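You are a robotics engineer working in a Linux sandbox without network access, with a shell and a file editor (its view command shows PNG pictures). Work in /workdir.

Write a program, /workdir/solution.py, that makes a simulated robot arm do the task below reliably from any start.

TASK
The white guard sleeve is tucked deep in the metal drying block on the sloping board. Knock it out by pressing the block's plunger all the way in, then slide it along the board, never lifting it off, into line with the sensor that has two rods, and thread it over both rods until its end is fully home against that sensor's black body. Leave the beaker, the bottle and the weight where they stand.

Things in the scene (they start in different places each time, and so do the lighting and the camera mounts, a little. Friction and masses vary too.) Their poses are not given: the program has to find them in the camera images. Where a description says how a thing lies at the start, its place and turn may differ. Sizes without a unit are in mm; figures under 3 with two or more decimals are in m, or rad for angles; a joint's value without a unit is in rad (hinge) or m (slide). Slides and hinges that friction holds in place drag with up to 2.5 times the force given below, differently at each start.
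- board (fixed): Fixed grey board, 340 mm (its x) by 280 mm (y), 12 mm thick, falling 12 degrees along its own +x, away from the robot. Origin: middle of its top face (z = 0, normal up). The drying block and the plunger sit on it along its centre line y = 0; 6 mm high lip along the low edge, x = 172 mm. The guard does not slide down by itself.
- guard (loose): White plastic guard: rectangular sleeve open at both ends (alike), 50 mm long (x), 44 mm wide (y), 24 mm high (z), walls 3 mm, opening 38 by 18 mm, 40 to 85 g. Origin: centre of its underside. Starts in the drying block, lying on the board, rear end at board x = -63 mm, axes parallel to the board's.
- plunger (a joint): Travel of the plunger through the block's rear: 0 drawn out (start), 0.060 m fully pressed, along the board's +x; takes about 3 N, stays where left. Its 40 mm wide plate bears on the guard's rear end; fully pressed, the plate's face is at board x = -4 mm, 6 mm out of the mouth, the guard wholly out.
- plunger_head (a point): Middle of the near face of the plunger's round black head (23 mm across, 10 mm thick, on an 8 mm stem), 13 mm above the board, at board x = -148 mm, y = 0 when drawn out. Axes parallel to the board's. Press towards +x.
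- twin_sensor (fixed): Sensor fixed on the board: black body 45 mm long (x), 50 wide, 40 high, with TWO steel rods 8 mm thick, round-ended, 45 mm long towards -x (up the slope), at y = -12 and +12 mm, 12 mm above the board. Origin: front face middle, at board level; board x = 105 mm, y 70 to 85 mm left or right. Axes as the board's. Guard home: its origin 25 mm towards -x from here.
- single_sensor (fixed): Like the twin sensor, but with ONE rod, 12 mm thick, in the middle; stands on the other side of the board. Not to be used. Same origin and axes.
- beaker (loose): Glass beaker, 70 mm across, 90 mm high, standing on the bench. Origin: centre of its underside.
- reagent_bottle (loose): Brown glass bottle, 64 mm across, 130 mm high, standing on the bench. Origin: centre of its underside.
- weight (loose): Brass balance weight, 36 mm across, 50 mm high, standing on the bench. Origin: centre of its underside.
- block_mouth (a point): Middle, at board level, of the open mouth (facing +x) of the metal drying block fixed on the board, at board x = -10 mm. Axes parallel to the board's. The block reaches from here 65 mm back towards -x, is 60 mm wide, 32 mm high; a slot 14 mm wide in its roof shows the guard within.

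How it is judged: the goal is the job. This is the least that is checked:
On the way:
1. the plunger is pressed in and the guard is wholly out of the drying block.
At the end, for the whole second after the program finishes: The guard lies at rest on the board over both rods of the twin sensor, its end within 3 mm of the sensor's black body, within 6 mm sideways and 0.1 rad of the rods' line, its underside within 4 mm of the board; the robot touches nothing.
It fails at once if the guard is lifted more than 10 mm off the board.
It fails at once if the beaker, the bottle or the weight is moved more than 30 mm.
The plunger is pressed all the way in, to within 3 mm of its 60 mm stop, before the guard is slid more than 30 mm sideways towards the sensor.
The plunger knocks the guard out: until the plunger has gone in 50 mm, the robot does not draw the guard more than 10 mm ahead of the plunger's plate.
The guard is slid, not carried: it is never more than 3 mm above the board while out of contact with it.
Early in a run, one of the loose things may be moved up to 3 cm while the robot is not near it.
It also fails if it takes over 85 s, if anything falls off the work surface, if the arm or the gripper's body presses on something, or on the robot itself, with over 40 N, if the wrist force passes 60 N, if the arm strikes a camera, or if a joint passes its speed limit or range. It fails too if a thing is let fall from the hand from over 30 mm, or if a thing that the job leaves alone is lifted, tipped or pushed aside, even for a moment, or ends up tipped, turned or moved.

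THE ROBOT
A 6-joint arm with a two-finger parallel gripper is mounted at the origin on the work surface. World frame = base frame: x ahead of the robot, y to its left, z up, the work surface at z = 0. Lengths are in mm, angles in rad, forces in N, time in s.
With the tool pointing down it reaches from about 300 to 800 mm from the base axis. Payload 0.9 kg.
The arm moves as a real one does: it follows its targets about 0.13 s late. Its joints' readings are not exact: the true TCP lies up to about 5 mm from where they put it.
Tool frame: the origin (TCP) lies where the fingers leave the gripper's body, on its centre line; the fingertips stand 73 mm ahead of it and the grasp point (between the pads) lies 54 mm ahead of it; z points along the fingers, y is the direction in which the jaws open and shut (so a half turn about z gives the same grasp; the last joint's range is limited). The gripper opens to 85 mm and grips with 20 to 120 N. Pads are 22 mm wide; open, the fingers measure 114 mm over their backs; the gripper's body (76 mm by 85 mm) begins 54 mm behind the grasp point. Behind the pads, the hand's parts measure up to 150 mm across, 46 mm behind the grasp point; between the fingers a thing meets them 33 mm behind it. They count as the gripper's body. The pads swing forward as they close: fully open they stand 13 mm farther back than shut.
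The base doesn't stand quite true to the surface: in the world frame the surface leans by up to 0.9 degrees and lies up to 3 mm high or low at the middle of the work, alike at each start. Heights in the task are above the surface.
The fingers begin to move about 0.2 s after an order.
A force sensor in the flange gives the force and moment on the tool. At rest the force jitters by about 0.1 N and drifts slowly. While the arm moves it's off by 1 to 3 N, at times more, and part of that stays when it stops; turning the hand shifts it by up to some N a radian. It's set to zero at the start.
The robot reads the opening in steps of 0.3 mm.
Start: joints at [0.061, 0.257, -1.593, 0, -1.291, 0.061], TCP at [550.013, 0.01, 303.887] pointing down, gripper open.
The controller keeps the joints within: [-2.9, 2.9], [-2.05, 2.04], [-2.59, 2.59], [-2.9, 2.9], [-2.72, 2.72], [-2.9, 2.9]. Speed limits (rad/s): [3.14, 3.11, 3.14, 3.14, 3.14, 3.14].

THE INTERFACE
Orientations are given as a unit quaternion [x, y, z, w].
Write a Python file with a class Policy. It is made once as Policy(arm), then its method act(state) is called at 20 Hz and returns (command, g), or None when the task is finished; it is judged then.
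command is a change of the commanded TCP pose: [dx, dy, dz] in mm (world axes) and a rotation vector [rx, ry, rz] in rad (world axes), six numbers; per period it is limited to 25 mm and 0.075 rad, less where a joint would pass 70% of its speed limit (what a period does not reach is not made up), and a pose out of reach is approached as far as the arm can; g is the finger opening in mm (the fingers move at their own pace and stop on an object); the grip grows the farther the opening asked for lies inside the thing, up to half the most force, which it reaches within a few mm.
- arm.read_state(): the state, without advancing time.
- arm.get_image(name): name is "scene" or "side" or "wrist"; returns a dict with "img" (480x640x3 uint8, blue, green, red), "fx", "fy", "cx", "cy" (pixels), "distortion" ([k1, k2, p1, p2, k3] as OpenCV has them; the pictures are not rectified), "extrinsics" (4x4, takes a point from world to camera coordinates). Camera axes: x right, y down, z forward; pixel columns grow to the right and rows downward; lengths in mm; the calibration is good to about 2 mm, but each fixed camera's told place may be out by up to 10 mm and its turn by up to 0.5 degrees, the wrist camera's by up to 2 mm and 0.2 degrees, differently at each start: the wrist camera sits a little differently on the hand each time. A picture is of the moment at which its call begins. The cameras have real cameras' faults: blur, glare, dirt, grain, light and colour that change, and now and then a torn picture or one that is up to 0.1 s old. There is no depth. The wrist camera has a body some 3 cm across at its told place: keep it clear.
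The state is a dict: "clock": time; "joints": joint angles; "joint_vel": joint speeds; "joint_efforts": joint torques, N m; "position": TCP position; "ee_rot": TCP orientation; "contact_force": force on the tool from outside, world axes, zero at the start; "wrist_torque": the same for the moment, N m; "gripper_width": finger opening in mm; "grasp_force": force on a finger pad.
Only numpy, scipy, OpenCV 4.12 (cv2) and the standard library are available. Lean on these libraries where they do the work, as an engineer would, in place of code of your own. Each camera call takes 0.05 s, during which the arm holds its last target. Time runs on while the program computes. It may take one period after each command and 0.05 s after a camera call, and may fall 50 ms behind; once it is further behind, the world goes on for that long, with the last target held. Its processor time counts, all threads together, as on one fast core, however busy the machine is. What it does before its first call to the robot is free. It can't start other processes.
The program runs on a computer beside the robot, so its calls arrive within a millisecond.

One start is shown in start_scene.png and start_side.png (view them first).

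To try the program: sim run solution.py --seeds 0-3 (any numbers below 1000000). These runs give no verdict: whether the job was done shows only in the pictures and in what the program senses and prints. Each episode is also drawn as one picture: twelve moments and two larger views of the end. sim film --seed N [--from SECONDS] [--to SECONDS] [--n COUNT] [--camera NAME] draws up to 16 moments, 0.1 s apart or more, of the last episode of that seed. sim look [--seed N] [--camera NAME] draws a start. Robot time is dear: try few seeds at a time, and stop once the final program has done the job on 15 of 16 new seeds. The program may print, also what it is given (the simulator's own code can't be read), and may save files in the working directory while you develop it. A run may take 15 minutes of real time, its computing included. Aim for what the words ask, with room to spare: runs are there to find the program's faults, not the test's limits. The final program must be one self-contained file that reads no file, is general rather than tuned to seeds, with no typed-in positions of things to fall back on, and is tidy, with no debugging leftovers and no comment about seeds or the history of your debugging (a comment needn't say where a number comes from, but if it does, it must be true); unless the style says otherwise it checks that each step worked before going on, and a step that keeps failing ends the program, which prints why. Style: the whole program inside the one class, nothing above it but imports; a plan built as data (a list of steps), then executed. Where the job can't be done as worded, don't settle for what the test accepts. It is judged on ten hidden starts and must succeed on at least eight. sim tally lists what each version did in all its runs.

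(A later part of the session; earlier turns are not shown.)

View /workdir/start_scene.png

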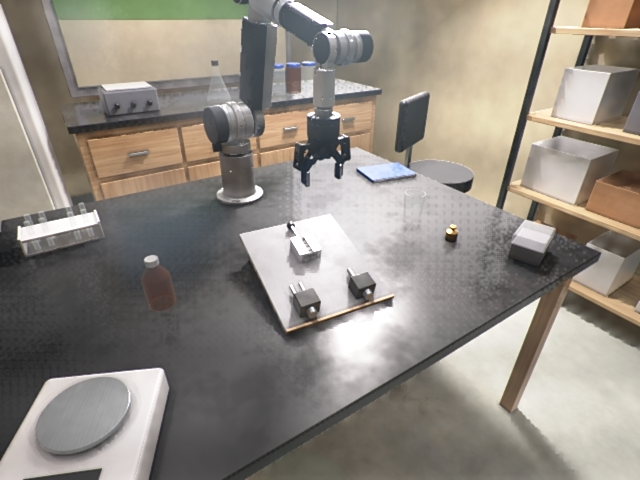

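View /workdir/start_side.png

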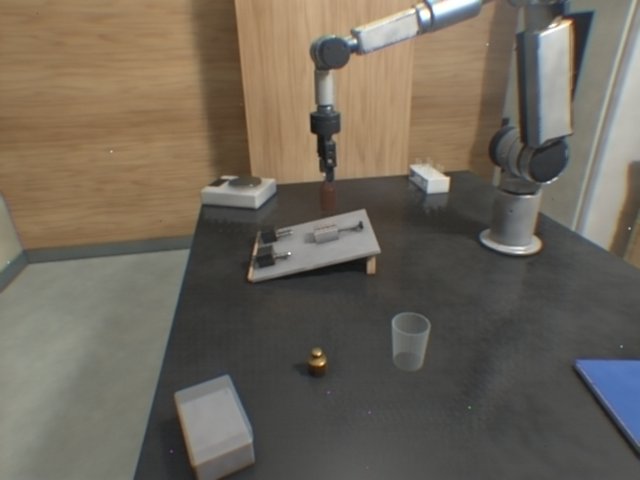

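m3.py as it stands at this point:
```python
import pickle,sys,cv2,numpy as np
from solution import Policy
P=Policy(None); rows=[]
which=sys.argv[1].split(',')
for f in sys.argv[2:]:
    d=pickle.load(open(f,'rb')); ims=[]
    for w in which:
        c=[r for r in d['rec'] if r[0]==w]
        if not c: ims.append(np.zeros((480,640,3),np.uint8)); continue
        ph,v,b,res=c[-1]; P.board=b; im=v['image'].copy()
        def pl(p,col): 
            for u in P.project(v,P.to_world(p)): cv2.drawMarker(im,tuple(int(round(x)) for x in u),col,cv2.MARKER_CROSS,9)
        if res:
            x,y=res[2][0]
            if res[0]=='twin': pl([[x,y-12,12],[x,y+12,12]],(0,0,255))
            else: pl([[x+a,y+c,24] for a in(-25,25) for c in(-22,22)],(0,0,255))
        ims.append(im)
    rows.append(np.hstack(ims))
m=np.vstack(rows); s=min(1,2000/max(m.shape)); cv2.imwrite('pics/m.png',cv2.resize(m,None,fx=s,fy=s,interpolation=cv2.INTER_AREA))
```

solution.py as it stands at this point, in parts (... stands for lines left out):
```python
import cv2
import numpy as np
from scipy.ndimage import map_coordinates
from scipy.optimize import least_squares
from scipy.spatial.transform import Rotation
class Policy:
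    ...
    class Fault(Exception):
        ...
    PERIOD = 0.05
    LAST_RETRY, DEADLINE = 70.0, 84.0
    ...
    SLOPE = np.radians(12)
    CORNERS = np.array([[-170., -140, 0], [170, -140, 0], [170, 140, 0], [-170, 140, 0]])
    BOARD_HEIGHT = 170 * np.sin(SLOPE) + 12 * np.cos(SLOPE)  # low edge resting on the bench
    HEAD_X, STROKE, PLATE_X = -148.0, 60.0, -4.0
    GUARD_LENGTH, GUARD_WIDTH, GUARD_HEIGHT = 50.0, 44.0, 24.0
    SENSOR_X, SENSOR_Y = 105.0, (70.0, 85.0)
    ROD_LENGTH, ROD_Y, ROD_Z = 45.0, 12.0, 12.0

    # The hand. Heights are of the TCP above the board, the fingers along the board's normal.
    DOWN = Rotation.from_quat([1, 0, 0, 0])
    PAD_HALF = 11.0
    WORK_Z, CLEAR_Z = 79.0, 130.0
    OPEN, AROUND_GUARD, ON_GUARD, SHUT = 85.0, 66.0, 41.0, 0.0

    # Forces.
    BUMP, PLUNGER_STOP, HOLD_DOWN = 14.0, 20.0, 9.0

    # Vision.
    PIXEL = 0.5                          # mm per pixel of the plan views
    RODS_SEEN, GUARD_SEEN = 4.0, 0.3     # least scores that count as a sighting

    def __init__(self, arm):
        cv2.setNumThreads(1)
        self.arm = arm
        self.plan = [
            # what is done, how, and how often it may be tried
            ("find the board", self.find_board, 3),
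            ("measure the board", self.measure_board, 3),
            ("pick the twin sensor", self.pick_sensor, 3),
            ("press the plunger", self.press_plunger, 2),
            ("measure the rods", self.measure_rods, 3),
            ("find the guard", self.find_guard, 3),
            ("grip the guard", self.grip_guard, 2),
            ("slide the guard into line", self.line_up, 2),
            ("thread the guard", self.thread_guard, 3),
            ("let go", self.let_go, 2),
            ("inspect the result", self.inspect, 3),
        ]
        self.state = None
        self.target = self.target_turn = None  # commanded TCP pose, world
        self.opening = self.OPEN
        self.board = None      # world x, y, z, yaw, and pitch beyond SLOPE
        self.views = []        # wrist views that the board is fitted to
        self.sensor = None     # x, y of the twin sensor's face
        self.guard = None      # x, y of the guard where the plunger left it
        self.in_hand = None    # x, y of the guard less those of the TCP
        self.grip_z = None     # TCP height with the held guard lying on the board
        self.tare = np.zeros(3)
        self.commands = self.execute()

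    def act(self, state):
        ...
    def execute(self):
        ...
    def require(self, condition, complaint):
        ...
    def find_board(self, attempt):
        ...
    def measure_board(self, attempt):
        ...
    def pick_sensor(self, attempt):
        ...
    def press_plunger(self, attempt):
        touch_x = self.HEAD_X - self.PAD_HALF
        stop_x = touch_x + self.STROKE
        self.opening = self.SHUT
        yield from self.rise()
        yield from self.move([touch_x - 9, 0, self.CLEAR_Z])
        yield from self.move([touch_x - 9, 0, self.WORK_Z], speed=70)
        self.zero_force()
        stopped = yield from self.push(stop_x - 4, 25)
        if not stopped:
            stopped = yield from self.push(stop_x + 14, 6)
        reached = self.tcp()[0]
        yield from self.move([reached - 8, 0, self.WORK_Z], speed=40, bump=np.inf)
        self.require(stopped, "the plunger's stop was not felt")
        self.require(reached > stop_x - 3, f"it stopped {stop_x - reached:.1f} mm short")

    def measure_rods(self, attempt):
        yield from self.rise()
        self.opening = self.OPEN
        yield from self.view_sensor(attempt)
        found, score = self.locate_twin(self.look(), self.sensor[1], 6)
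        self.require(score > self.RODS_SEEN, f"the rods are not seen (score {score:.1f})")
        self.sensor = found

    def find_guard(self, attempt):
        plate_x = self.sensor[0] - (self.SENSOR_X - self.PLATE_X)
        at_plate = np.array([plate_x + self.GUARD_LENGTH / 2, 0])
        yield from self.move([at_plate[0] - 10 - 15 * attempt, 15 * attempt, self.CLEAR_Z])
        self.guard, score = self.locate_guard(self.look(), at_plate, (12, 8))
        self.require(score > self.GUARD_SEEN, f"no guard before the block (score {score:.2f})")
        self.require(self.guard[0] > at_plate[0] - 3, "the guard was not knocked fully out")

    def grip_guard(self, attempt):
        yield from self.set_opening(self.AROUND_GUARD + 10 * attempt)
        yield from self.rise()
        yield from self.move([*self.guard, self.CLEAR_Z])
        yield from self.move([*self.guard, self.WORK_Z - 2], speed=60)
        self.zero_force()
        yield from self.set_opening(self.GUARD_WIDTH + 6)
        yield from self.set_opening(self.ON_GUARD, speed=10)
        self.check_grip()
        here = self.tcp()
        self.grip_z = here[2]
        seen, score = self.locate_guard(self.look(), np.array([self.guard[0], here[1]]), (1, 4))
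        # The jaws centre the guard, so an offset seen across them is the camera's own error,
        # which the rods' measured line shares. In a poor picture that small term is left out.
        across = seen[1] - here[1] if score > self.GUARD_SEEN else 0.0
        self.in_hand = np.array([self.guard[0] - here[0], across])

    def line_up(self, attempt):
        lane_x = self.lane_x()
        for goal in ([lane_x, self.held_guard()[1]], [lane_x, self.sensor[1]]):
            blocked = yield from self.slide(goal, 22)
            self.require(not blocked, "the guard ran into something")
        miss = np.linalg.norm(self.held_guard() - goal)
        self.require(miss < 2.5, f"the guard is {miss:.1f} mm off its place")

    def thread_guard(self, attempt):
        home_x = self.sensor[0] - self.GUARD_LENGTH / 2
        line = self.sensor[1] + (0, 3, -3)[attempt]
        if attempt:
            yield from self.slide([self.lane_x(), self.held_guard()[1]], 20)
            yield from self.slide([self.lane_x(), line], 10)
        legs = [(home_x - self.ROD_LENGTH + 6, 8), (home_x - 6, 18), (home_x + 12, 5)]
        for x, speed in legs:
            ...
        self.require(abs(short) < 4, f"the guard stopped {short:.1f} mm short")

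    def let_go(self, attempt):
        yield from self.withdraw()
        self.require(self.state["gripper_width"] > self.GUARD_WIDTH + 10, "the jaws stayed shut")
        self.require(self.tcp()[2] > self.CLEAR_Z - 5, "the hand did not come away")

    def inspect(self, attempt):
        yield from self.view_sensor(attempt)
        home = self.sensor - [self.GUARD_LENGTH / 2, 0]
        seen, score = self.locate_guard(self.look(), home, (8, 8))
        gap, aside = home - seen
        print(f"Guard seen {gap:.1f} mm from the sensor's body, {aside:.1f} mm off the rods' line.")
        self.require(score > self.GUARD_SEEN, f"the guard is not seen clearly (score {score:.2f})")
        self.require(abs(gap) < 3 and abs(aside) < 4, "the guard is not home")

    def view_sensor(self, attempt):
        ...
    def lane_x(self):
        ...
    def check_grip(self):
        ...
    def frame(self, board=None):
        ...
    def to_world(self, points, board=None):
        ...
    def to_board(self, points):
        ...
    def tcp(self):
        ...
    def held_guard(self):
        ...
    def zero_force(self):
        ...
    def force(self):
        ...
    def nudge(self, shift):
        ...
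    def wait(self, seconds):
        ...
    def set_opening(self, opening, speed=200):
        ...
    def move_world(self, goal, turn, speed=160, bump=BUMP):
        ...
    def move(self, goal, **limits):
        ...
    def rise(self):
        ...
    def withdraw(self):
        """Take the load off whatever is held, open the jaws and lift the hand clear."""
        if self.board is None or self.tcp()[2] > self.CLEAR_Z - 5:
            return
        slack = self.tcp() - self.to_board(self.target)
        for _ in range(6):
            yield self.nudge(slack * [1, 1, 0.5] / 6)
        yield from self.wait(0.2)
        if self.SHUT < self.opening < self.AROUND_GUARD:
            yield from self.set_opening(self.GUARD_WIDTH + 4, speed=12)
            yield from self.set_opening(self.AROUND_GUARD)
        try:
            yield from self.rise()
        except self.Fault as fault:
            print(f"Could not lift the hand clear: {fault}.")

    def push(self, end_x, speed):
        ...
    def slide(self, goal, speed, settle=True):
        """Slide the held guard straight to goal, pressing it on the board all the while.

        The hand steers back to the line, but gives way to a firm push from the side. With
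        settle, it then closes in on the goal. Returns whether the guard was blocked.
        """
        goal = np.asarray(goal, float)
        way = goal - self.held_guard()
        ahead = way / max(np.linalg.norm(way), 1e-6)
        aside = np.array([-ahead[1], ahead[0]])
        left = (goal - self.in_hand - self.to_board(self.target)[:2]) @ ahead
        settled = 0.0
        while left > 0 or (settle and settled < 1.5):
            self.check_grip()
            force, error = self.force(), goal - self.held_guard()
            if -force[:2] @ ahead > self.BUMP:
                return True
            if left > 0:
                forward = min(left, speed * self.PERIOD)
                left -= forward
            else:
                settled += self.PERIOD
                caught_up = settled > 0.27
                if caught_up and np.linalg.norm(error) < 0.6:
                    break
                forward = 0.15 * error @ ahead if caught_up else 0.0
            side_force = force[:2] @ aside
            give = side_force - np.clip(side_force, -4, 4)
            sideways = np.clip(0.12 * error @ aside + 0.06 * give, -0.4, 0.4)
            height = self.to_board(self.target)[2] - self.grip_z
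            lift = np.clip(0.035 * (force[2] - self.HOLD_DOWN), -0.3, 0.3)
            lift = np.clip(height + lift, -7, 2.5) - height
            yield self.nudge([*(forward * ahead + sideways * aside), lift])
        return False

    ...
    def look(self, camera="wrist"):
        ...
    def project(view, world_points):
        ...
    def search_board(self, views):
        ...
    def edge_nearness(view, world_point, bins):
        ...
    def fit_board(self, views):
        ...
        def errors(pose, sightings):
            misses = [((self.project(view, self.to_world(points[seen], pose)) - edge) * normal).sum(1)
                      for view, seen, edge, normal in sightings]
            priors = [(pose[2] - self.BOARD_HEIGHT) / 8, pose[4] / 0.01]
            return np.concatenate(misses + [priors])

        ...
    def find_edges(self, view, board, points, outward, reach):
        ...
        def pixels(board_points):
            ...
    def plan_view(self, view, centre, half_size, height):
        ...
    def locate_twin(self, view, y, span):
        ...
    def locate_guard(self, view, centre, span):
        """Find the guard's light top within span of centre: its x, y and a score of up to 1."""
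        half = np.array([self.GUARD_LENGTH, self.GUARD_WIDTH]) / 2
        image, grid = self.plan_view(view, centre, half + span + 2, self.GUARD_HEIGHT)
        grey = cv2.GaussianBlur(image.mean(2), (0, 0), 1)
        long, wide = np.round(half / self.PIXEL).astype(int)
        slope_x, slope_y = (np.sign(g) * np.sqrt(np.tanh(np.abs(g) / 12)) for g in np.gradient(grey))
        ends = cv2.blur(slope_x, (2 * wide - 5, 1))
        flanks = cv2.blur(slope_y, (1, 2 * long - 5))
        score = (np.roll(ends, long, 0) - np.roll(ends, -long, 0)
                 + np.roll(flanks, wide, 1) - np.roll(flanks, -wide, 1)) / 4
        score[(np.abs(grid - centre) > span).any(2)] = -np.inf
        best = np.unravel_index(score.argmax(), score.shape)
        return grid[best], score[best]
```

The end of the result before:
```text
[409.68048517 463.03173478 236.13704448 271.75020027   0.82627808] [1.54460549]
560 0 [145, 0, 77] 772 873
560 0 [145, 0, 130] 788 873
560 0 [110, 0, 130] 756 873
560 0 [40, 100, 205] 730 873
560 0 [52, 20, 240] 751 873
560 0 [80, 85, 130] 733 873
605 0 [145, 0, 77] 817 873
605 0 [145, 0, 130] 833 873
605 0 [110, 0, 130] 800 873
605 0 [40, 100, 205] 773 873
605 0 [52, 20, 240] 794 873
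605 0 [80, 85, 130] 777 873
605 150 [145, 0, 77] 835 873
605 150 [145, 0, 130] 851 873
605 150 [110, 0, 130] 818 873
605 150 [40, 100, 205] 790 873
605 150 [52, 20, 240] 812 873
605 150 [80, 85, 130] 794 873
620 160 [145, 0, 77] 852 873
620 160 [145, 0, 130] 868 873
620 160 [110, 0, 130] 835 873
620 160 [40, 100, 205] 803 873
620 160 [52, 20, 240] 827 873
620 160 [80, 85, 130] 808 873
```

```bash
cd /workdir; python3 - <<'E'
s=open('solution.py').read()
def r(a,b):
    global s
    assert s.count(a)==1,a
    s=s.replace(a,b)
a=s.index("    def find_guard"); b=s.index("        self.zero_force()\n        yield from self.set_opening(self.GUARD_WIDTH + 6)")
s=s[:a]+'''    def find_guard(self, attempt):
        """Search the centre line: on a slippery board the guard runs on down to the lip."""
        half = self.GUARD_LENGTH / 2
        at_plate = self.sensor[0] - (self.SENSOR_X - self.PLATE_X) + half
        at_lip = self.CORNERS[:, 0].max() - half
        stretches = [(at_plate - 12, at_plate + 30), (at_lip - 30, at_lip + 8),
                     (at_plate + 30, at_lip - 30)]
        sightings = []
        for low, high in stretches:
            middle = (low + high) / 2
            yield from self.move([middle - 15, 15 * attempt, self.CLEAR_Z + 10 * attempt])
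            sightings.append(self.locate_guard(self.look(), (middle, 0), (high - middle, 12)))
            if sightings[-1][1] > 2 * self.GUARD_SEEN:
                break
        self.guard, score = max(sightings, key=lambda found: found[1])
        self.require(score > self.GUARD_SEEN, f"no guard below the block (score {score:.2f})")

        yield from self.move([self.guard[0] - 10, self.guard[1], self.CLEAR_Z])
        before, _ = self.locate_guard(self.look(), self.guard, (8, 4))
        yield from self.wait(0.6)
        self.guard, score = self.locate_guard(self.look(), before, (8, 4))
        self.require(score > self.GUARD_SEEN and np.linalg.norm(self.guard - before) < 2,
                     "the guard is not at rest")
        self.require(self.guard[0] > at_plate - 3, "the guard was not knocked fully out")
        if self.guard[0] > at_plate + 10:
            print(f"The guard has slid down by itself, {self.guard[0] - at_plate:.0f} mm past "
                  "the plunger's plate; fetching it back.")

    def grip_guard(self, attempt):
        beside_sensors = self.guard[0] > self.sensor[0] - self.ROD_LENGTH - 2 * self.PAD_HALF
        yield from self.set_opening(self.NARROW if beside_sensors else self.AROUND_GUARD)
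        yield from self.rise()
        place = self.guard + [0, (0, 3, -3)[attempt]]
        yield from self.move([*place, self.CLEAR_Z])
        yield from self.move([*place, self.WORK_Z - 2], speed=45)
'''+s[b:]
r("self.grip_guard, 2","self.grip_guard, 3")
r("OPEN, AROUND_GUARD, ON_GUARD, SHUT = 85.0, 66.0, 41.0, 0.0","OPEN, AROUND_GUARD, NARROW, ON_GUARD, SHUT = 85.0, 66.0, 55.0, 41.0, 0.0")
r("""        if self.SHUT < self.opening < self.AROUND_GUARD:
            yield from self.set_opening(self.GUARD_WIDTH + 4, speed=12)
            yield from self.set_opening(self.AROUND_GUARD)
""","""        if self.opening == self.ON_GUARD:
            yield from self.set_opening(self.GUARD_WIDTH + 4, speed=12)
            yield from self.set_opening(self.NARROW)
""")
r('> self.GUARD_WIDTH + 10, "the jaws','> self.GUARD_WIDTH + 6, "the jaws')
r("""    def inspect(self, attempt):
""","""    def inspect(self, attempt):
        self.opening = self.OPEN
""")
r("the guard where the plunger left it","the guard before it is gripped")
r("np.array([self.guard[0], here[1]]), (1, 4)","(self.guard[0], here[1]), (1, 4)")
open('solution.py','w').write(s)
E
mv data/r*.pkl old; cat solution.py devtail.py > dev.py; sim run dev.py --seeds 102-103 | grep -v drawn; python3 m3.py find_guard,grip_guard,inspect data/r*.pkl
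```

View /workdir/pics/m.png

```text
seed 102: ran (48.18 s, 0.58 s of it while the program computed)
  peaks (forces smoothed over 0.04 s; joint_speed as a share of its limit): {'wrist_N': 24.1, 'joint_speed': 0.2}
  printed:
    match 0.65
      twin pick_sensor [103.69 -84.36] 0.4
      twin pick_sensor [104.03  78.64] 19.7
    4.8 pick_sensor tcp [ 39.08  20.12 205.62] F [0.27 0.12 0.23] board [578.92, 24.944, 43.573, -0.114, 0.011]
    13.9 press_plunger tcp [-105.97   -0.77   79.57] F [ 0.08  0.55 -0.46]
      twin measure_rods [104.42  77.41] 18.7
      guard find_guard [17.92 -9.  ] 0.17
      guard find_guard [143.5   0.5] 0.98
      guard find_guard [143.5   0. ] 0.97
      guard find_guard [143.5   0. ] 0.97
    The guard has slid down by itself, 123 mm past the plunger's plate; fetching it back.
      guard grip_guard [143.     1.53] 0.75
    26.8 grip_guard tcp [143.62   0.03  77.88] F [-5.4   0.34 13.37] inhand [-0.12  1.5 ] 42.966 60
    36.6 line_up tcp [27.52 75.73 77.81] F [-0.44 -1.62  9.  ]
    42.7 thread_guard tcp [80.57 76.17 77.68] F [-16.9    1.39  11.58] short -1.03 dy 0.26
      guard inspect [80.42 77.91] 0.96
    Guard seen -1.0 mm from the sensor's body, -0.5 mm off the rods' line.
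    46.7 inspect tcp [ 39.04  96.38 131.6 ] F [-0.48  0.23  0.01]
    Done: the guard is home on the twin sensor.
       line_up Fmin [-5.57 -3.56 -1.38] Fmax [ 2.99  1.47 16.01] dz -0.08 0.39 light 10
       thread_guard Fmin [-17.07  -2.02   8.04] Fmax [-0.44  1.8  12.04] dz -0.22 -0.07 light 0
       press from -159.0 to -98.6 Fmed -4.6
    data/r5746959322.pkl
seed 103: ran (48.03 s, 0.28 s of it while the program computed)
  peaks (forces smoothed over 0.04 s; joint_speed as a share of its limit): {'wrist_N': 25.31, 'joint_speed': 0.17}
  printed:
    match 0.61
      twin pick_sensor [103.86 -74.99] 28.7
      twin pick_sensor [104.93  73.45] 1.4
    4.8 pick_sensor tcp [ 38.97  20.07 205.53] F [ 0.14  0.02 -0.74] board [522.566, -145.976, 47.375, 0.201, 0.013]
    14.1 press_plunger tcp [-104.09    0.74   79.48] F [-0.15 -0.02 -0.56]
      twin measure_rods [103.81 -74.11] 40.8
      guard find_guard [18.31  9.  ] 0.15
      guard find_guard [143.5  -0.5] 0.98
      guard find_guard [143.5  -0.5] 0.95
      guard find_guard [143.5  -0.5] 0.94
    The guard has slid down by itself, 124 mm past the plunger's plate; fetching it back.
      guard grip_guard [143.    -0.58] 0.83
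    26.5 grip_guard tcp [143.63  -0.58  77.89] F [-5.12  4.06 14.73] inhand [-0.13  0.  ] 42.687000000000005 59
    36.2 line_up tcp [ 26.92 -74.29  78.22] F [1.1  2.28 8.61]
    42.6 thread_guard tcp [ 80.15 -74.4   78.16] F [-15.71  -1.27  11.52] short -1.2 dy -0.29
      guard inspect [ 79.31 -75.61] 0.99
    Guard seen -0.5 mm from the sensor's body, 1.5 mm off the rods' line.
    46.6 inspect tcp [ 38.23 -54.21 131.58] F [ 1.23 -0.45 -0.03]
    Done: the guard is home on the twin sensor.
       line_up Fmin [-5.13 -1.05  0.46] Fmax [ 3.47  4.06 16.17] dz -0.0 0.34 light 7
       thread_guard Fmin [-15.99  -1.5    8.  ] Fmax [ 1.1   2.64 11.99] dz 0.27 0.37 light 0
       press from -156.5 to -96.8 Fmed -3.9
    data/r5754607738.pkl
2 run
```

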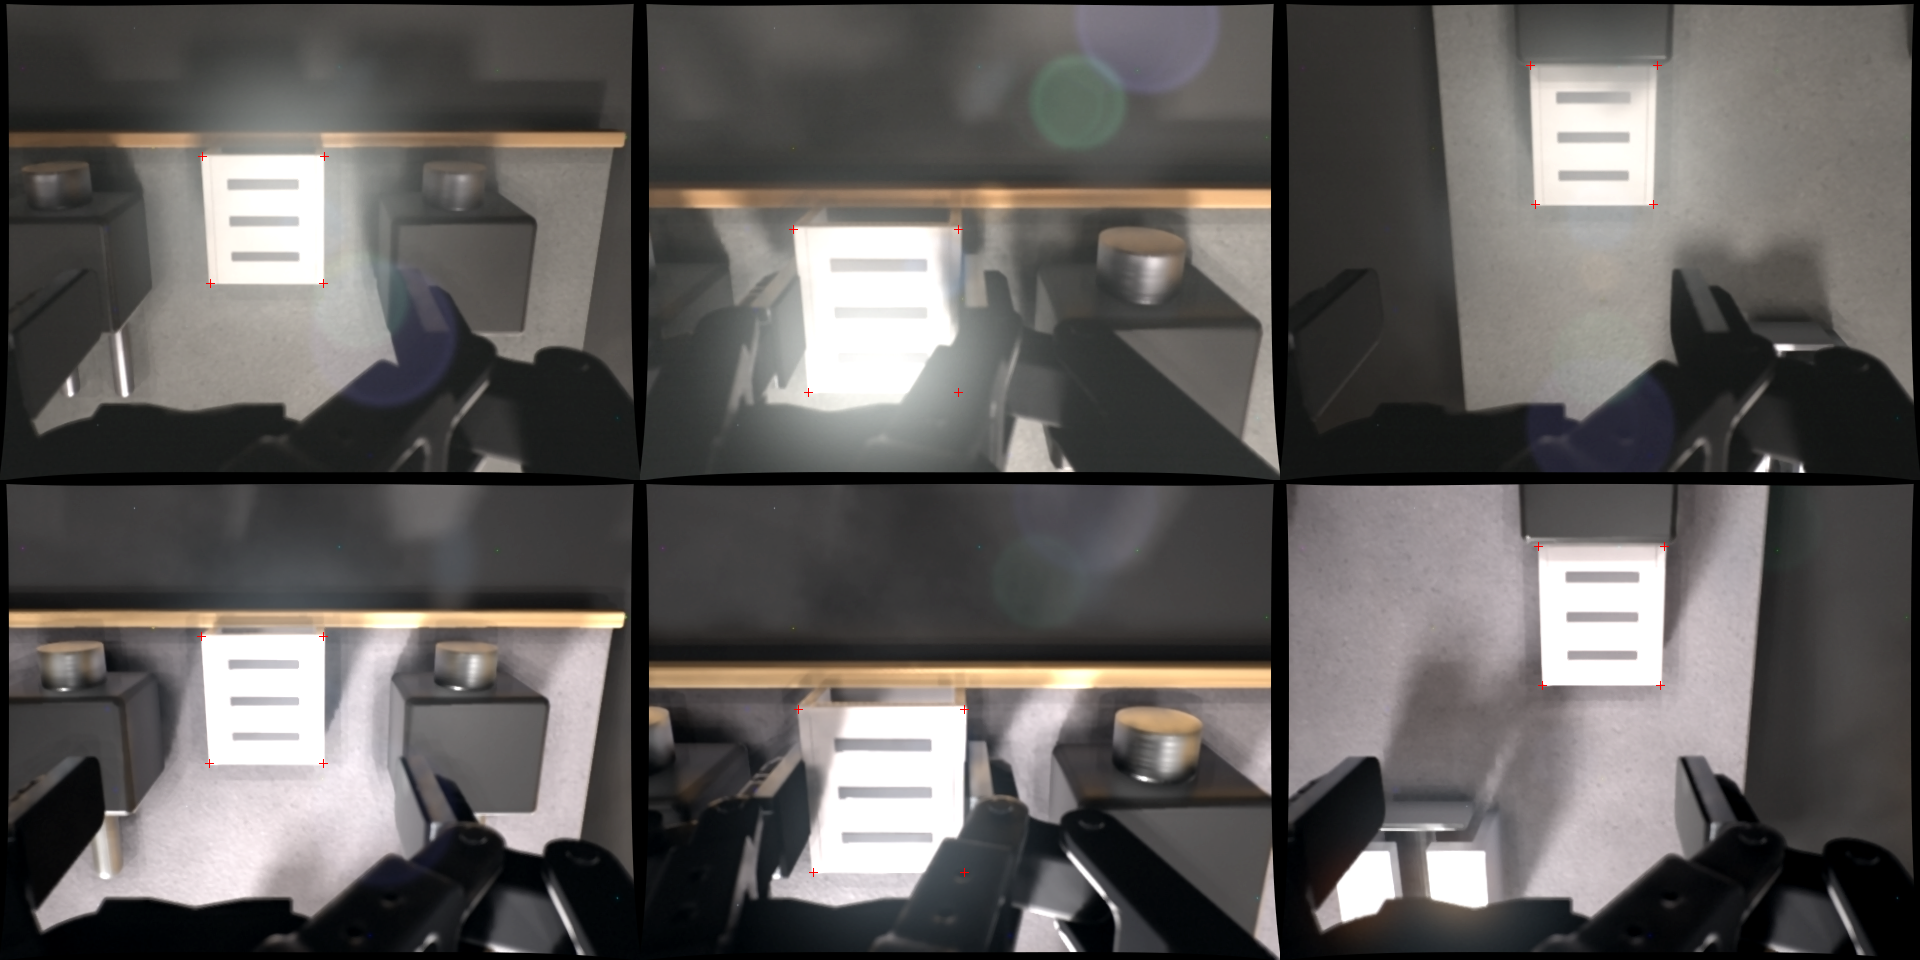

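```bash
cd /workdir; python3 - <<'E'
s=open('solution.py').read()
def r(a,b):
    global s
    assert s.count(a)==1,a
    s=s.replace(a,b)
r("BUMP, PLUNGER_STOP, HOLD_DOWN = 14.0, 20.0, 9.0","BUMP, PLUNGER_STOP, GUARD_STOP = 14.0, 20.0, 16.0\n    HOLD_DOWN = 14.0  # more than the joints' friction can take away when they reverse")
r("@ ahead > self.BUMP","@ ahead > self.GUARD_STOP")
open('solution.py','w').write(s)
E
mv data/r*.pkl old; cat solution.py devtail.py > dev.py; (sim run dev.py --seeds 101; sim run dev.py --seeds 106-109) | grep -v drawn
```

```text
seed 101: ran (43.15 s, 0.95 s of it while the program computed)
  peaks (forces smoothed over 0.04 s; joint_speed as a share of its limit): {'wrist_N': 26.6, 'joint_speed': 0.18}
  printed:
    match 0.7
      twin pick_sensor [105.53 -73.65] 0.6
      twin pick_sensor [104.53  84.91] 30.8
    5.2 pick_sensor tcp [ 39.39  20.08 205.29] F [-0.88  0.14  0.69] board [602.646, -25.515, 46.296, 0.054, 0.012]
    14.8 press_plunger tcp [-103.92   -0.48   79.42] F [-0.7  -0.31  0.11]
      twin measure_rods [105.09  83.14] 41.9
      guard find_guard [20.59  0.5 ] 0.98
      guard find_guard [20.59  0.5 ] 0.98
      guard find_guard [20.59  0.5 ] 0.98
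      guard grip_guard [21.09  1.99] 0.8
    26.4 grip_guard tcp [20.81  0.49 77.9 ] F [-2.21  0.74 14.88] inhand [-0.22  1.5 ] 42.687000000000005 59
    31.9 line_up tcp [27.85 82.   77.63] F [-2.96 -1.85 12.12]
    37.7 thread_guard tcp [80.33 81.8  77.49] F [-17.89   0.61  17.07] short -0.02 dy 0.16
      guard inspect [80.59 82.64] 0.98
    Guard seen -0.5 mm from the sensor's body, 0.5 mm off the rods' line.
    41.7 inspect tcp [ 39.53 101.85 131.67] F [ 0.23 -0.54 -0.25]
    Done: the guard is home on the twin sensor.
       line_up Fmin [-3.95 -5.3   6.7 ] Fmax [ 1.57  0.84 21.95] dz -0.28 0.01 light 0
       thread_guard Fmin [-17.99  -1.85  12.12] Fmax [-2.62  1.51 17.22] dz -0.42 -0.26 light 0
       press from -157.4 to -96.2 Fmed -8.1
    data/r5844284417.pkl
1 run
seed 106: ran (42.45 s, 0.35 s of it while the program computed)
  peaks (forces smoothed over 0.04 s; joint_speed as a share of its limit): {'wrist_N': 25.7, 'joint_speed': 0.18}
  printed:
    match 0.68
      twin pick_sensor [104.59 -80.77] 23.3
      twin pick_sensor [105.54  75.74] 1.0
    4.6 pick_sensor tcp [ 39.53  20.55 205.67] F [ 0.08 -0.06  0.94] board [586.659, 22.489, 46.166, -0.022, 0.011]
    13.8 press_plunger tcp [-104.83   -1.46   79.72] F [-0.17 -0.36 -0.19]
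      twin measure_rods [104.12 -80.37] 30.8
      guard find_guard [21.62  0.  ] 0.92
      guard find_guard [20.62  0.  ] 0.95
      guard find_guard [20.62  0.  ] 0.95
      guard grip_guard [21.62  0.5 ] 0.7
    24.8 grip_guard tcp [20.84 -0.   77.91] F [-2.38  0.15 15.2 ] inhand [-0.22  0.5 ] 42.687000000000005 59
    31.2 line_up tcp [ 27.48 -80.49  78.32] F [ 0.34  3.56 13.81]
    37.0 thread_guard tcp [ 79.46 -80.95  78.11] F [-18.14   0.45  17.57] short -0.12 dy -0.07
      guard inspect [ 79.62 -79.87] 0.97
    Guard seen -0.5 mm from the sensor's body, -0.5 mm off the rods' line.
    41.0 inspect tcp [ 38.49 -60.56 131.66] F [ 0.45 -0.27 -0.52]
    Done: the guard is home on the twin sensor.
       line_up Fmin [-3.74 -1.56 10.54] Fmax [ 1.68  5.97 21.22] dz -0.03 0.42 light 0
       thread_guard Fmin [-18.59  -1.4   12.89] Fmax [ 0.48  3.61 17.59] dz 0.18 0.42 light 0
       press from -158.6 to -97.5 Fmed -4.2
    data/r5937553111.pkl
seed 107: ran (48.96 s, 0.96 s of it while the program computed)
  peaks (forces smoothed over 0.04 s; joint_speed as a share of its limit): {'wrist_N': 24.81, 'joint_speed': 0.21}
  printed:
    match 0.72
      twin pick_sensor [103.54 -84.32] 22.0
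      twin pick_sensor [113.22  68.7 ] 0.2
    5.1 pick_sensor tcp [ 39.12  20.26 205.65] F [1.24 1.2  0.16] board [585.471, -42.084, 45.161, 0.133, 0.012]
    14.3 press_plunger tcp [-105.81    1.58   79.45] F [ 0.09 -0.1  -0.1 ]
      twin measure_rods [102.84 -83.09] 29.1
      guard find_guard [47.84  2.  ] 0.16
      guard find_guard [143.  -1.] 0.99
      guard find_guard [143.  -1.] 0.95
      guard find_guard [143.  -1.] 0.91
    The guard has slid down by itself, 124 mm past the plunger's plate; fetching it back.
      guard grip_guard [142.5   -0.49] 0.8
    26.7 grip_guard tcp [143.13  -0.99  77.88] F [-5.31  1.41 13.23] inhand [-0.13  0.5 ] 42.687000000000005 60
    37.2 line_up tcp [ 26.   -83.08  78.34] F [-0.04  2.28 14.03]
    43.5 thread_guard tcp [ 79.24 -83.91  78.23] F [-17.66  -0.6   16.98] short -1.26 dy -0.32
      guard inspect [ 78.84 -84.09] 0.99
    Guard seen -1.0 mm from the sensor's body, 1.0 mm off the rods' line.
    47.5 inspect tcp [ 37.25 -63.13 131.73] F [ 0.02 -0.99  0.62]
    Done: the guard is home on the twin sensor.
       line_up Fmin [-5.31 -1.63  6.39] Fmax [ 3.45  3.94 21.12] dz -0.02 0.47 light 0
       thread_guard Fmin [-17.91  -1.9   12.83] Fmax [-0.04  2.28 17.42] dz 0.35 0.47 light 0
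       press from -159.0 to -98.5 Fmed -4.2
    data/r5950386734.pkl
seed 108: ran (41.45 s, 0.5 s of it while the program computed)
  peaks (forces smoothed over 0.04 s; joint_speed as a share of its limit): {'wrist_N': 26.27, 'joint_speed': 0.18}
  printed:
    match 0.7
      twin pick_sensor [106.58 -81.6 ] 0.2
      twin pick_sensor [103.85  72.02] 25.6
    4.8 pick_sensor tcp [ 39.84  20.33 205.33] F [ 0.89 -1.29 -0.02] board [588.753, -70.974, 44.896, -0.086, 0.009]
    14.3 press_plunger tcp [-104.11    0.35   79.46] F [ 0.23 -1.09 -0.32]
      twin measure_rods [104.07  70.7 ] 41.4
      guard find_guard [20.07  0.5 ] 0.97
      guard find_guard [20.07  0.5 ] 0.96
      guard find_guard [20.07  0.5 ] 0.96
      guard grip_guard [20.57  1.99] 0.77
    25.6 grip_guard tcp [20.28  0.49 77.91] F [-2.52  1.23 15.24] inhand [-0.22  1.5 ] 42.966 60
    30.2 line_up tcp [27.3  68.73 77.5 ] F [ 1.24 -2.99 14.98]
    36.0 thread_guard tcp [79.43 69.39 77.22] F [-18.05   1.48  17.1 ] short -0.15 dy 0.18
      guard inspect [80.07 70.7 ] 0.97
    Guard seen -1.0 mm from the sensor's body, 0.0 mm off the rods' line.
    40.0 inspect tcp [ 38.55  89.51 131.64] F [ 0.33  0.22 -0.42]
    Done: the guard is home on the twin sensor.
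       line_up Fmin [-4.86 -5.13  9.67] Fmax [ 1.9   1.4  18.53] dz -0.42 0.01 light 0
       thread_guard Fmin [-18.61  -2.99  12.93] Fmax [ 1.24  2.1  17.21] dz -0.71 -0.41 light 0
       press from -157.6 to -96.5 Fmed -6.3
    data/r5938022164.pkl
seed 109: ran (42.9 s, 0.35 s of it while the program computed)
  peaks (forces smoothed over 0.04 s; joint_speed as a share of its limit): {'wrist_N': 25.48, 'joint_speed': 0.18}
  printed:
    match 0.64
      twin pick_sensor [108.09 -66.1 ] 0.3
      twin pick_sensor [104.23  74.21] 22.2
    4.8 pick_sensor tcp [ 39.56  20.16 205.95] F [-0.51 -0.45  0.6 ] board [596.67, 40.274, 45.271, -0.097, 0.01]
    13.9 press_plunger tcp [-105.81   -0.73   79.49] F [ 0.65  0.61 -0.27]
      twin measure_rods [104.2   72.93] 26.0
      guard find_guard [19.7  1. ] 0.91
      guard find_guard [20.2  1. ] 0.92
      guard find_guard [20.2  1. ] 0.96
      guard grip_guard [19.2  -0.42] 0.62
    25.4 grip_guard tcp [20.41  1.08 77.91] F [-2.8   0.49 15.54] inhand [-0.21 -1.5 ] 42.687000000000005 59
    31.4 line_up tcp [27.43 73.88 77.39] F [ 0.62 -3.37 13.44]
    37.5 thread_guard tcp [79.9  74.76 77.17] F [-18.69   0.95  16.93] short -0.49 dy 0.33
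      guard inspect [80.2  73.93] 0.97
    Guard seen -1.0 mm from the sensor's body, -1.0 mm off the rods' line.
    41.5 inspect tcp [ 38.85  91.82 131.65] F [ 0.43  0.13 -0.36]
    Done: the guard is home on the twin sensor.
       line_up Fmin [-4.01 -4.41 11.28] Fmax [ 1.03  3.95 15.62] dz -0.52 0.02 light 0
       thread_guard Fmin [-18.59  -3.37  12.81] Fmax [ 0.62  1.87 17.12] dz -0.74 -0.51 light 0
       press from -159.1 to -98.4 Fmed -5.0
    data/r5946581148.pkl
4 run
```

```bash
cd /workdir; sed -n 1,345p solution.py; awk 'length>100{print FILENAME": "FNR}' solution.py
```

```text
import cv2
import numpy as np
from scipy.ndimage import map_coordinates
from scipy.optimize import least_squares
from scipy.spatial.transform import Rotation


class Policy:
    """Knocks the guard out of the drying block and slides it onto the twin sensor.

    The plan is a list of steps. Each step is a generator that yields one arm command per
    period and raises Fault when its check fails. Units are mm, rad, N and s; positions and
    forces are in the board's frame unless they are called "world".
    """

    class Fault(Exception):
        """A step did not have the effect it should have."""

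    PERIOD = 0.05
    LAST_RETRY, DEADLINE = 70.0, 84.0

    # The board and the things on it.
    SLOPE = np.radians(12)
    CORNERS = np.array([[-170., -140, 0], [170, -140, 0], [170, 140, 0], [-170, 140, 0]])
    BOARD_HEIGHT = 170 * np.sin(SLOPE) + 12 * np.cos(SLOPE)  # low edge resting on the bench
    HEAD_X, STROKE, PLATE_X = -148.0, 60.0, -4.0
    GUARD_LENGTH, GUARD_WIDTH, GUARD_HEIGHT = 50.0, 44.0, 24.0
    SENSOR_X, SENSOR_Y = 105.0, (70.0, 85.0)
    ROD_LENGTH, ROD_Y, ROD_Z = 45.0, 12.0, 12.0

    # The hand. Heights are of the TCP above the board, the fingers along the board's normal.
    DOWN = Rotation.from_quat([1, 0, 0, 0])
    PAD_HALF = 11.0
    WORK_Z, CLEAR_Z = 79.0, 130.0
    OPEN, AROUND_GUARD, NARROW, ON_GUARD, SHUT = 85.0, 66.0, 55.0, 41.0, 0.0

    # Forces.
    BUMP, PLUNGER_STOP, GUARD_STOP = 14.0, 20.0, 16.0
    HOLD_DOWN = 14.0  # more than the joints' friction can take away when they reverse

    # Vision.
    PIXEL = 0.5                          # mm per pixel of the plan views
    RODS_SEEN, GUARD_SEEN = 4.0, 0.3     # least scores that count as a sighting

    def __init__(self, arm):
        cv2.setNumThreads(1)
        self.arm = arm
        self.plan = [
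            # what is done, how, and how often it may be tried
            ("find the board", self.find_board, 3),
            ("measure the board", self.measure_board, 3),
            ("pick the twin sensor", self.pick_sensor, 3),
            ("press the plunger", self.press_plunger, 2),
            ("measure the rods", self.measure_rods, 3),
            ("find the guard", self.find_guard, 3),
            ("grip the guard", self.grip_guard, 3),
            ("slide the guard into line", self.line_up, 2),
            ("thread the guard", self.thread_guard, 3),
            ("let go", self.let_go, 2),
            ("inspect the result", self.inspect, 3),
        ]
        self.state = None
        self.target = self.target_turn = None  # commanded TCP pose, world
        self.opening = self.OPEN
        self.board = None      # world x, y, z, yaw, and pitch beyond SLOPE
        self.views = []        # wrist views that the board is fitted to
        self.sensor = None     # x, y of the twin sensor's face
        self.guard = None      # x, y of the guard before it is gripped
        self.in_hand = None    # x, y of the guard less those of the TCP
        self.grip_z = None     # TCP height with the held guard lying on the board
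        self.tare = np.zeros(3)
        self.commands = self.execute()

    def act(self, state):
        self.state = state
        if self.target is None:
            self.target = np.array(state["position"], float)
            self.target_turn = Rotation.from_quat(state["ee_rot"])
        if state["clock"] > self.DEADLINE:
            print("Stopped: out of time.")
            return None
        command = next(self.commands, None)
        return None if command is None else (command, self.opening)

    def execute(self):
        for name, step, tries in self.plan:
            for attempt in range(tries):
                try:
                    yield from step(attempt)
                    break
                except self.Fault as fault:
                    print(f"Could not {name} (try {attempt + 1} of {tries}): {fault}.")
                    if attempt + 1 == tries or self.state["clock"] > self.LAST_RETRY:
                        print(f"Stopped: unable to {name}.")
                        yield from self.withdraw()
                        return
        print("Done: the guard is home on the twin sensor.")

    def require(self, condition, complaint):
        if not condition:
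            raise self.Fault(complaint)

    # ------------------------------------------------------------------ steps

    def find_board(self, attempt):
        if attempt:
            yield from self.move_world(self.target + [0, 0, 40], self.target_turn)
        views = [self.look(name) for name in ("scene", "side", "wrist")]
        self.board, match = self.search_board(views)
        yield from self.wait(0.1)
        self.require(match > 0.4, f"no outline matches well (best {match:.2f})")

    def measure_board(self, attempt):
        above = self.to_world([38 - 15 * attempt, 20 + 25 * attempt, 0]) + [0, 0, 360]
        yield from self.move_world(above, Rotation.from_euler("z", self.board[3]) * self.DOWN)
        self.views.append(self.look())
        self.board = self.fit_board(self.views)

    def pick_sensor(self, attempt):
        yield from self.move([40 + 12 * attempt, 20, 205 + 35 * attempt])
        view = self.look()
        self.views.append(view)
        self.board = self.fit_board(self.views)
        middle = np.mean(self.SENSOR_Y)
        sides = [self.locate_twin(view, side * middle, 13) for side in (-1, 1)]
        (_, worse), (self.sensor, better) = sorted(sides, key=lambda found: found[1])
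        self.require(better > max(self.RODS_SEEN, 3 * worse),
                     f"no clear pair of rods (scores {better:.1f} and {worse:.1f})")

    def press_plunger(self, attempt):
        touch_x = self.HEAD_X - self.PAD_HALF
        stop_x = touch_x + self.STROKE
        self.opening = self.SHUT
        yield from self.rise()
        yield from self.move([touch_x - 9, 0, self.CLEAR_Z])
        yield from self.move([touch_x - 9, 0, self.WORK_Z], speed=70)
        self.zero_force()
        stopped = yield from self.push(stop_x - 4, 25)
        if not stopped:
            stopped = yield from self.push(stop_x + 14, 6)
        reached = self.tcp()[0]
        yield from self.move([reached - 8, 0, self.WORK_Z], speed=40, bump=np.inf)
        self.require(stopped, "the plunger's stop was not felt")
        self.require(reached > stop_x - 3, f"it stopped {stop_x - reached:.1f} mm short")

    def measure_rods(self, attempt):
        yield from self.rise()
        self.opening = self.OPEN
        yield from self.view_sensor(attempt)
        found, score = self.locate_twin(self.look(), self.sensor[1], 6)
        self.require(score > self.RODS_SEEN, f"the rods are not seen (score {score:.1f})")
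        self.sensor = found

    def find_guard(self, attempt):
        """Search the centre line: on a slippery board the guard runs on down to the lip."""
        half = self.GUARD_LENGTH / 2
        at_plate = self.sensor[0] - (self.SENSOR_X - self.PLATE_X) + half
        at_lip = self.CORNERS[:, 0].max() - half
        stretches = [(at_plate - 12, at_plate + 30), (at_lip - 30, at_lip + 8),
                     (at_plate + 30, at_lip - 30)]
        sightings = []
        for low, high in stretches:
            middle = (low + high) / 2
            yield from self.move([middle - 15, 15 * attempt, self.CLEAR_Z + 10 * attempt])
            sightings.append(self.locate_guard(self.look(), (middle, 0), (high - middle, 12)))
            if sightings[-1][1] > 2 * self.GUARD_SEEN:
                break
        self.guard, score = max(sightings, key=lambda found: found[1])
        self.require(score > self.GUARD_SEEN, f"no guard below the block (score {score:.2f})")

        yield from self.move([self.guard[0] - 10, self.guard[1], self.CLEAR_Z])
        before, _ = self.locate_guard(self.look(), self.guard, (8, 4))
        yield from self.wait(0.6)
        self.guard, score = self.locate_guard(self.look(), before, (8, 4))
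        self.require(score > self.GUARD_SEEN and np.linalg.norm(self.guard - before) < 2,
                     "the guard is not at rest")
        self.require(self.guard[0] > at_plate - 3, "the guard was not knocked fully out")
        if self.guard[0] > at_plate + 10:
            print(f"The guard has slid down by itself, {self.guard[0] - at_plate:.0f} mm past "
                  "the plunger's plate; fetching it back.")

    def grip_guard(self, attempt):
        beside_sensors = self.guard[0] > self.sensor[0] - self.ROD_LENGTH - 2 * self.PAD_HALF
        yield from self.set_opening(self.NARROW if beside_sensors else self.AROUND_GUARD)
        yield from self.rise()
        place = self.guard + [0, (0, 3, -3)[attempt]]
        yield from self.move([*place, self.CLEAR_Z])
        yield from self.move([*place, self.WORK_Z - 2], speed=45)
        self.zero_force()
        yield from self.set_opening(self.GUARD_WIDTH + 6)
        yield from self.set_opening(self.ON_GUARD, speed=10)
        self.check_grip()
        here = self.tcp()
        self.grip_z = here[2]
        seen, score = self.locate_guard(self.look(), (self.guard[0], here[1]), (1, 4))
        # The jaws centre the guard, so an offset seen across them is the camera's own error,
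        # which the rods' measured line shares. In a poor picture that small term is left out.
        across = seen[1] - here[1] if score > self.GUARD_SEEN else 0.0
        self.in_hand = np.array([self.guard[0] - here[0], across])

    def line_up(self, attempt):
        lane_x = self.lane_x()
        for goal in ([lane_x, self.held_guard()[1]], [lane_x, self.sensor[1]]):
            blocked = yield from self.slide(goal, 22)
            self.require(not blocked, "the guard ran into something")
        miss = np.linalg.norm(self.held_guard() - goal)
        self.require(miss < 2.5, f"the guard is {miss:.1f} mm off its place")

    def thread_guard(self, attempt):
        home_x = self.sensor[0] - self.GUARD_LENGTH / 2
        line = self.sensor[1] + (0, 3, -3)[attempt]
        if attempt:
            yield from self.slide([self.lane_x(), self.held_guard()[1]], 20)
            yield from self.slide([self.lane_x(), line], 10)
        legs = [(home_x - self.ROD_LENGTH + 6, 8), (home_x - 6, 18), (home_x + 12, 5)]
        for x, speed in legs:
            blocked = yield from self.slide([x, line], speed, settle=False)
            if blocked:
                break
        yield from self.wait(0.3)
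        short = home_x - self.held_guard()[0]
        self.require(blocked, "the sensor's body was not felt")
        self.require(abs(short) < 4, f"the guard stopped {short:.1f} mm short")

    def let_go(self, attempt):
        yield from self.withdraw()
        self.require(self.state["gripper_width"] > self.GUARD_WIDTH + 6, "the jaws stayed shut")
        self.require(self.tcp()[2] > self.CLEAR_Z - 5, "the hand did not come away")

    def inspect(self, attempt):
        self.opening = self.OPEN
        yield from self.view_sensor(attempt)
        home = self.sensor - [self.GUARD_LENGTH / 2, 0]
        seen, score = self.locate_guard(self.look(), home, (8, 8))
        gap, aside = home - seen
        print(f"Guard seen {gap:.1f} mm from the sensor's body, {aside:.1f} mm off the rods' line.")
        self.require(score > self.GUARD_SEEN, f"the guard is not seen clearly (score {score:.2f})")
        self.require(abs(gap) < 3 and abs(aside) < 4, "the guard is not home")

    def view_sensor(self, attempt):
        """Bring the wrist camera over the roots of the twin sensor's rods."""
        yield from self.move([self.sensor[0] - 66, self.sensor[1] + 20 - 20 * attempt,
                              self.CLEAR_Z + 25 * attempt])

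    def lane_x(self):
        """The guard's x when it is midway between the plunger's plate and the rods' tips."""
        return self.sensor[0] - (self.SENSOR_X - self.PLATE_X + self.ROD_LENGTH) / 2

    def check_grip(self):
        width = self.state["gripper_width"]
        self.require(abs(width - self.GUARD_WIDTH) < 3 and self.state["grasp_force"] > 10,
                     f"the guard is not held (opening {width:.1f} mm)")

    # ------------------------------------------------------------------ frames and senses

    def frame(self, board=None):
        """The board's axes (as columns) and origin in the world."""
        x, y, z, yaw, pitch = self.board if board is None else board
        axes = Rotation.from_euler("ZY", [yaw, self.SLOPE + pitch]).as_matrix()
        return axes, np.array([x, y, z])

    def to_world(self, points, board=None):
        axes, origin = self.frame(board)
        return np.asarray(points) @ axes.T + origin

    def to_board(self, points):
        axes, origin = self.frame()
        return (points - origin) @ axes

    def tcp(self):
        return self.to_board(self.state["position"])

    def held_guard(self):
        return self.tcp()[:2] + self.in_hand

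    def zero_force(self):
        self.tare = np.array(self.state["contact_force"], float)

    def force(self):
        return (self.state["contact_force"] - self.tare) @ self.frame()[0]

    # ------------------------------------------------------------------ motion

    def nudge(self, shift):
        """The command for a small shift along the board's axes."""
        shift = self.frame()[0] @ shift
        self.target = self.target + shift
        return np.r_[shift, 0, 0, 0]

    def wait(self, seconds):
        for _ in range(round(seconds / self.PERIOD)):
            yield np.zeros(6)

    def set_opening(self, opening, speed=200):
        count = int(np.ceil(abs(opening - self.opening) / (speed * self.PERIOD)))
        for self.opening in np.linspace(self.opening, opening, count + 1)[1:]:
            yield np.zeros(6)
        yield from self.wait(0.4)

    def move_world(self, goal, turn, speed=160, bump=BUMP):
        """Move in a straight line and come to rest; stop at an unexpected touch."""
        shift, swing = goal - self.target, (turn * self.target_turn.inv()).as_rotvec()
        seconds = 1.5 * max(np.linalg.norm(shift) / speed, np.linalg.norm(swing) / 0.6, 0.15)
        phase = np.linspace(0, np.pi, int(seconds / self.PERIOD) + 2)
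        before = np.array(self.state["contact_force"])
        for share in np.diff(-np.cos(phase) / 2):
            felt = np.linalg.norm(self.state["contact_force"] - before)
            self.require(felt < bump, f"the hand touched something ({felt:.0f} N)")
            self.target = self.target + share * shift
            self.target_turn = Rotation.from_rotvec(share * swing) * self.target_turn
            yield share * np.r_[shift, swing]
        yield from self.wait(0.35)
        miss = np.linalg.norm(goal - self.state["position"])
        self.require(miss < 6, f"the arm ended {miss:.0f} mm from its goal")

    def move(self, goal, **limits):
        square = Rotation.from_matrix(self.frame()[0]) * self.DOWN
        yield from self.move_world(self.to_world(goal), square, **limits)

    def rise(self):
        x, y, z = self.tcp()
        if z < self.CLEAR_Z - 5:
            yield from self.move([x, y, self.CLEAR_Z], speed=90, bump=2 * self.BUMP)

    def withdraw(self):
        """Take the load off whatever is held, open the jaws and lift the hand clear."""
        if self.board is None or self.tcp()[2] > self.CLEAR_Z - 5:
            return
        slack = self.tcp() - self.to_board(self.target)
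        for _ in range(6):
            yield self.nudge(slack * [1, 1, 0.5] / 6)
        yield from self.wait(0.2)
        if self.opening == self.ON_GUARD:
            yield from self.set_opening(self.GUARD_WIDTH + 4, speed=12)
            yield from self.set_opening(self.NARROW)
        try:
            yield from self.rise()
        except self.Fault as fault:
            print(f"Could not lift the hand clear: {fault}.")

    def push(self, end_x, speed):
        """Drive the hand down the slope; return whether it met a hard stop before end_x."""
        while self.to_board(self.target)[0] < end_x:
            if -self.force()[0] > self.PLUNGER_STOP:
                yield from self.wait(0.3)
solution.py: 451
solution.py: 524
```

```bash
cd /workdir; python3 - <<'E'
s=open('solution.py').read()
def r(a,b):
    global s
    assert s.count(a)==1,a
    s=s.replace(a,b)
r("misses = [((self.project(view, self.to_world(points[seen], pose)) - edge) * normal).sum(1)","outline = self.to_world(points, pose)\n            misses = [((self.project(view, outline[seen]) - edge) * normal).sum(1)")
r("slope_x, slope_y = (np.sign(g) * np.sqrt(np.tanh(np.abs(g) / 12)) for g in np.gradient(grey))","slopes = np.array(np.gradient(grey))\n        slope_x, slope_y = np.sign(slopes) * np.sqrt(np.tanh(np.abs(slopes) / 12))")
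open('solution.py','w').write(s)
E
sim run solution.py --seeds 2000-2007
```

```text
seed 2000: ran (41.13 s, 0.38 s of it while the program computed)
  peaks (forces smoothed over 0.04 s; joint_speed as a share of its limit): {'wrist_N': 25.92, 'joint_speed': 0.17}
  printed:
    Guard seen -1.0 mm from the sensor's body, 0.5 mm off the rods' line.
    Done: the guard is home on the twin sensor.
seed 2001: ran (48.94 s, 0.34 s of it while the program computed)
  peaks (forces smoothed over 0.04 s; joint_speed as a share of its limit): {'wrist_N': 24.53, 'joint_speed': 0.2}
  printed:
    The guard has slid down by itself, 124 mm past the plunger's plate; fetching it back.
    Guard seen 0.0 mm from the sensor's body, 1.0 mm off the rods' line.
    Done: the guard is home on the twin sensor.
seed 2002: ran (42.18 s, 0.48 s of it while the program computed)
  peaks (forces smoothed over 0.04 s; joint_speed as a share of its limit): {'wrist_N': 24.29, 'joint_speed': 0.17}
  printed:
    Guard seen -0.5 mm from the sensor's body, 0.0 mm off the rods' line.
    Done: the guard is home on the twin sensor.
seed 2003: ran (44.27 s, 0.92 s of it while the program computed)
  peaks (forces smoothed over 0.04 s; joint_speed as a share of its limit): {'wrist_N': 26.15, 'joint_speed': 0.18}
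  printed:
    Guard seen -0.5 mm from the sensor's body, -1.0 mm off the rods' line.
    Done: the guard is home on the twin sensor.
seed 2004: ran (41.76 s, 0.16 s of it while the program computed)
  peaks (forces smoothed over 0.04 s; joint_speed as a share of its limit): {'wrist_N': 25.33, 'joint_speed': 0.17}
  printed:
    Guard seen -0.5 mm from the sensor's body, 0.5 mm off the rods' line.
    Done: the guard is home on the twin sensor.
seed 2005: ran (43.38 s, 0.62 s of it while the program computed)
  peaks (forces smoothed over 0.04 s; joint_speed as a share of its limit): {'wrist_N': 25.83, 'joint_speed': 0.18}
  printed:
    Guard seen -1.0 mm from the sensor's body, 1.0 mm off the rods' line.
    Done: the guard is home on the twin sensor.
seed 2006: ran (43.65 s, 0.45 s of it while the program computed)
  peaks (forces smoothed over 0.04 s; joint_speed as a share of its limit): {'wrist_N': 26.59, 'joint_speed': 0.17}
  printed:
    Guard seen -1.0 mm from the sensor's body, -1.0 mm off the rods' line.
    Done: the guard is home on the twin sensor.
seed 2007: ran (49.18 s, 0.93 s of it while the program computed)
  peaks (forces smoothed over 0.04 s; joint_speed as a share of its limit): {'wrist_N': 25.79, 'joint_speed': 0.19}
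  printed:
    The guard has slid down by itself, 125 mm past the plunger's plate; fetching it back.
    Guard seen -0.5 mm from the sensor's body, 1.0 mm off the rods' line.
    Done: the guard is home on the twin sensor.
seed 2000 drawn, picture: /workdir/pics/film_31_2000.png
seed 2001 drawn, picture: /workdir/pics/film_31_2001.png
seed 2002 drawn, picture: /workdir/pics/film_31_2002.png
seed 2003 drawn, picture: /workdir/pics/film_31_2003.png
seed 2004 drawn, picture: /workdir/pics/film_31_2004.png
seed 2005 drawn, picture: /workdir/pics/film_31_2005.png
seed 2006 drawn, picture: /workdir/pics/film_31_2006.png
seed 2007 drawn, picture: /workdir/pics/film_31_2007.png
8 run
```

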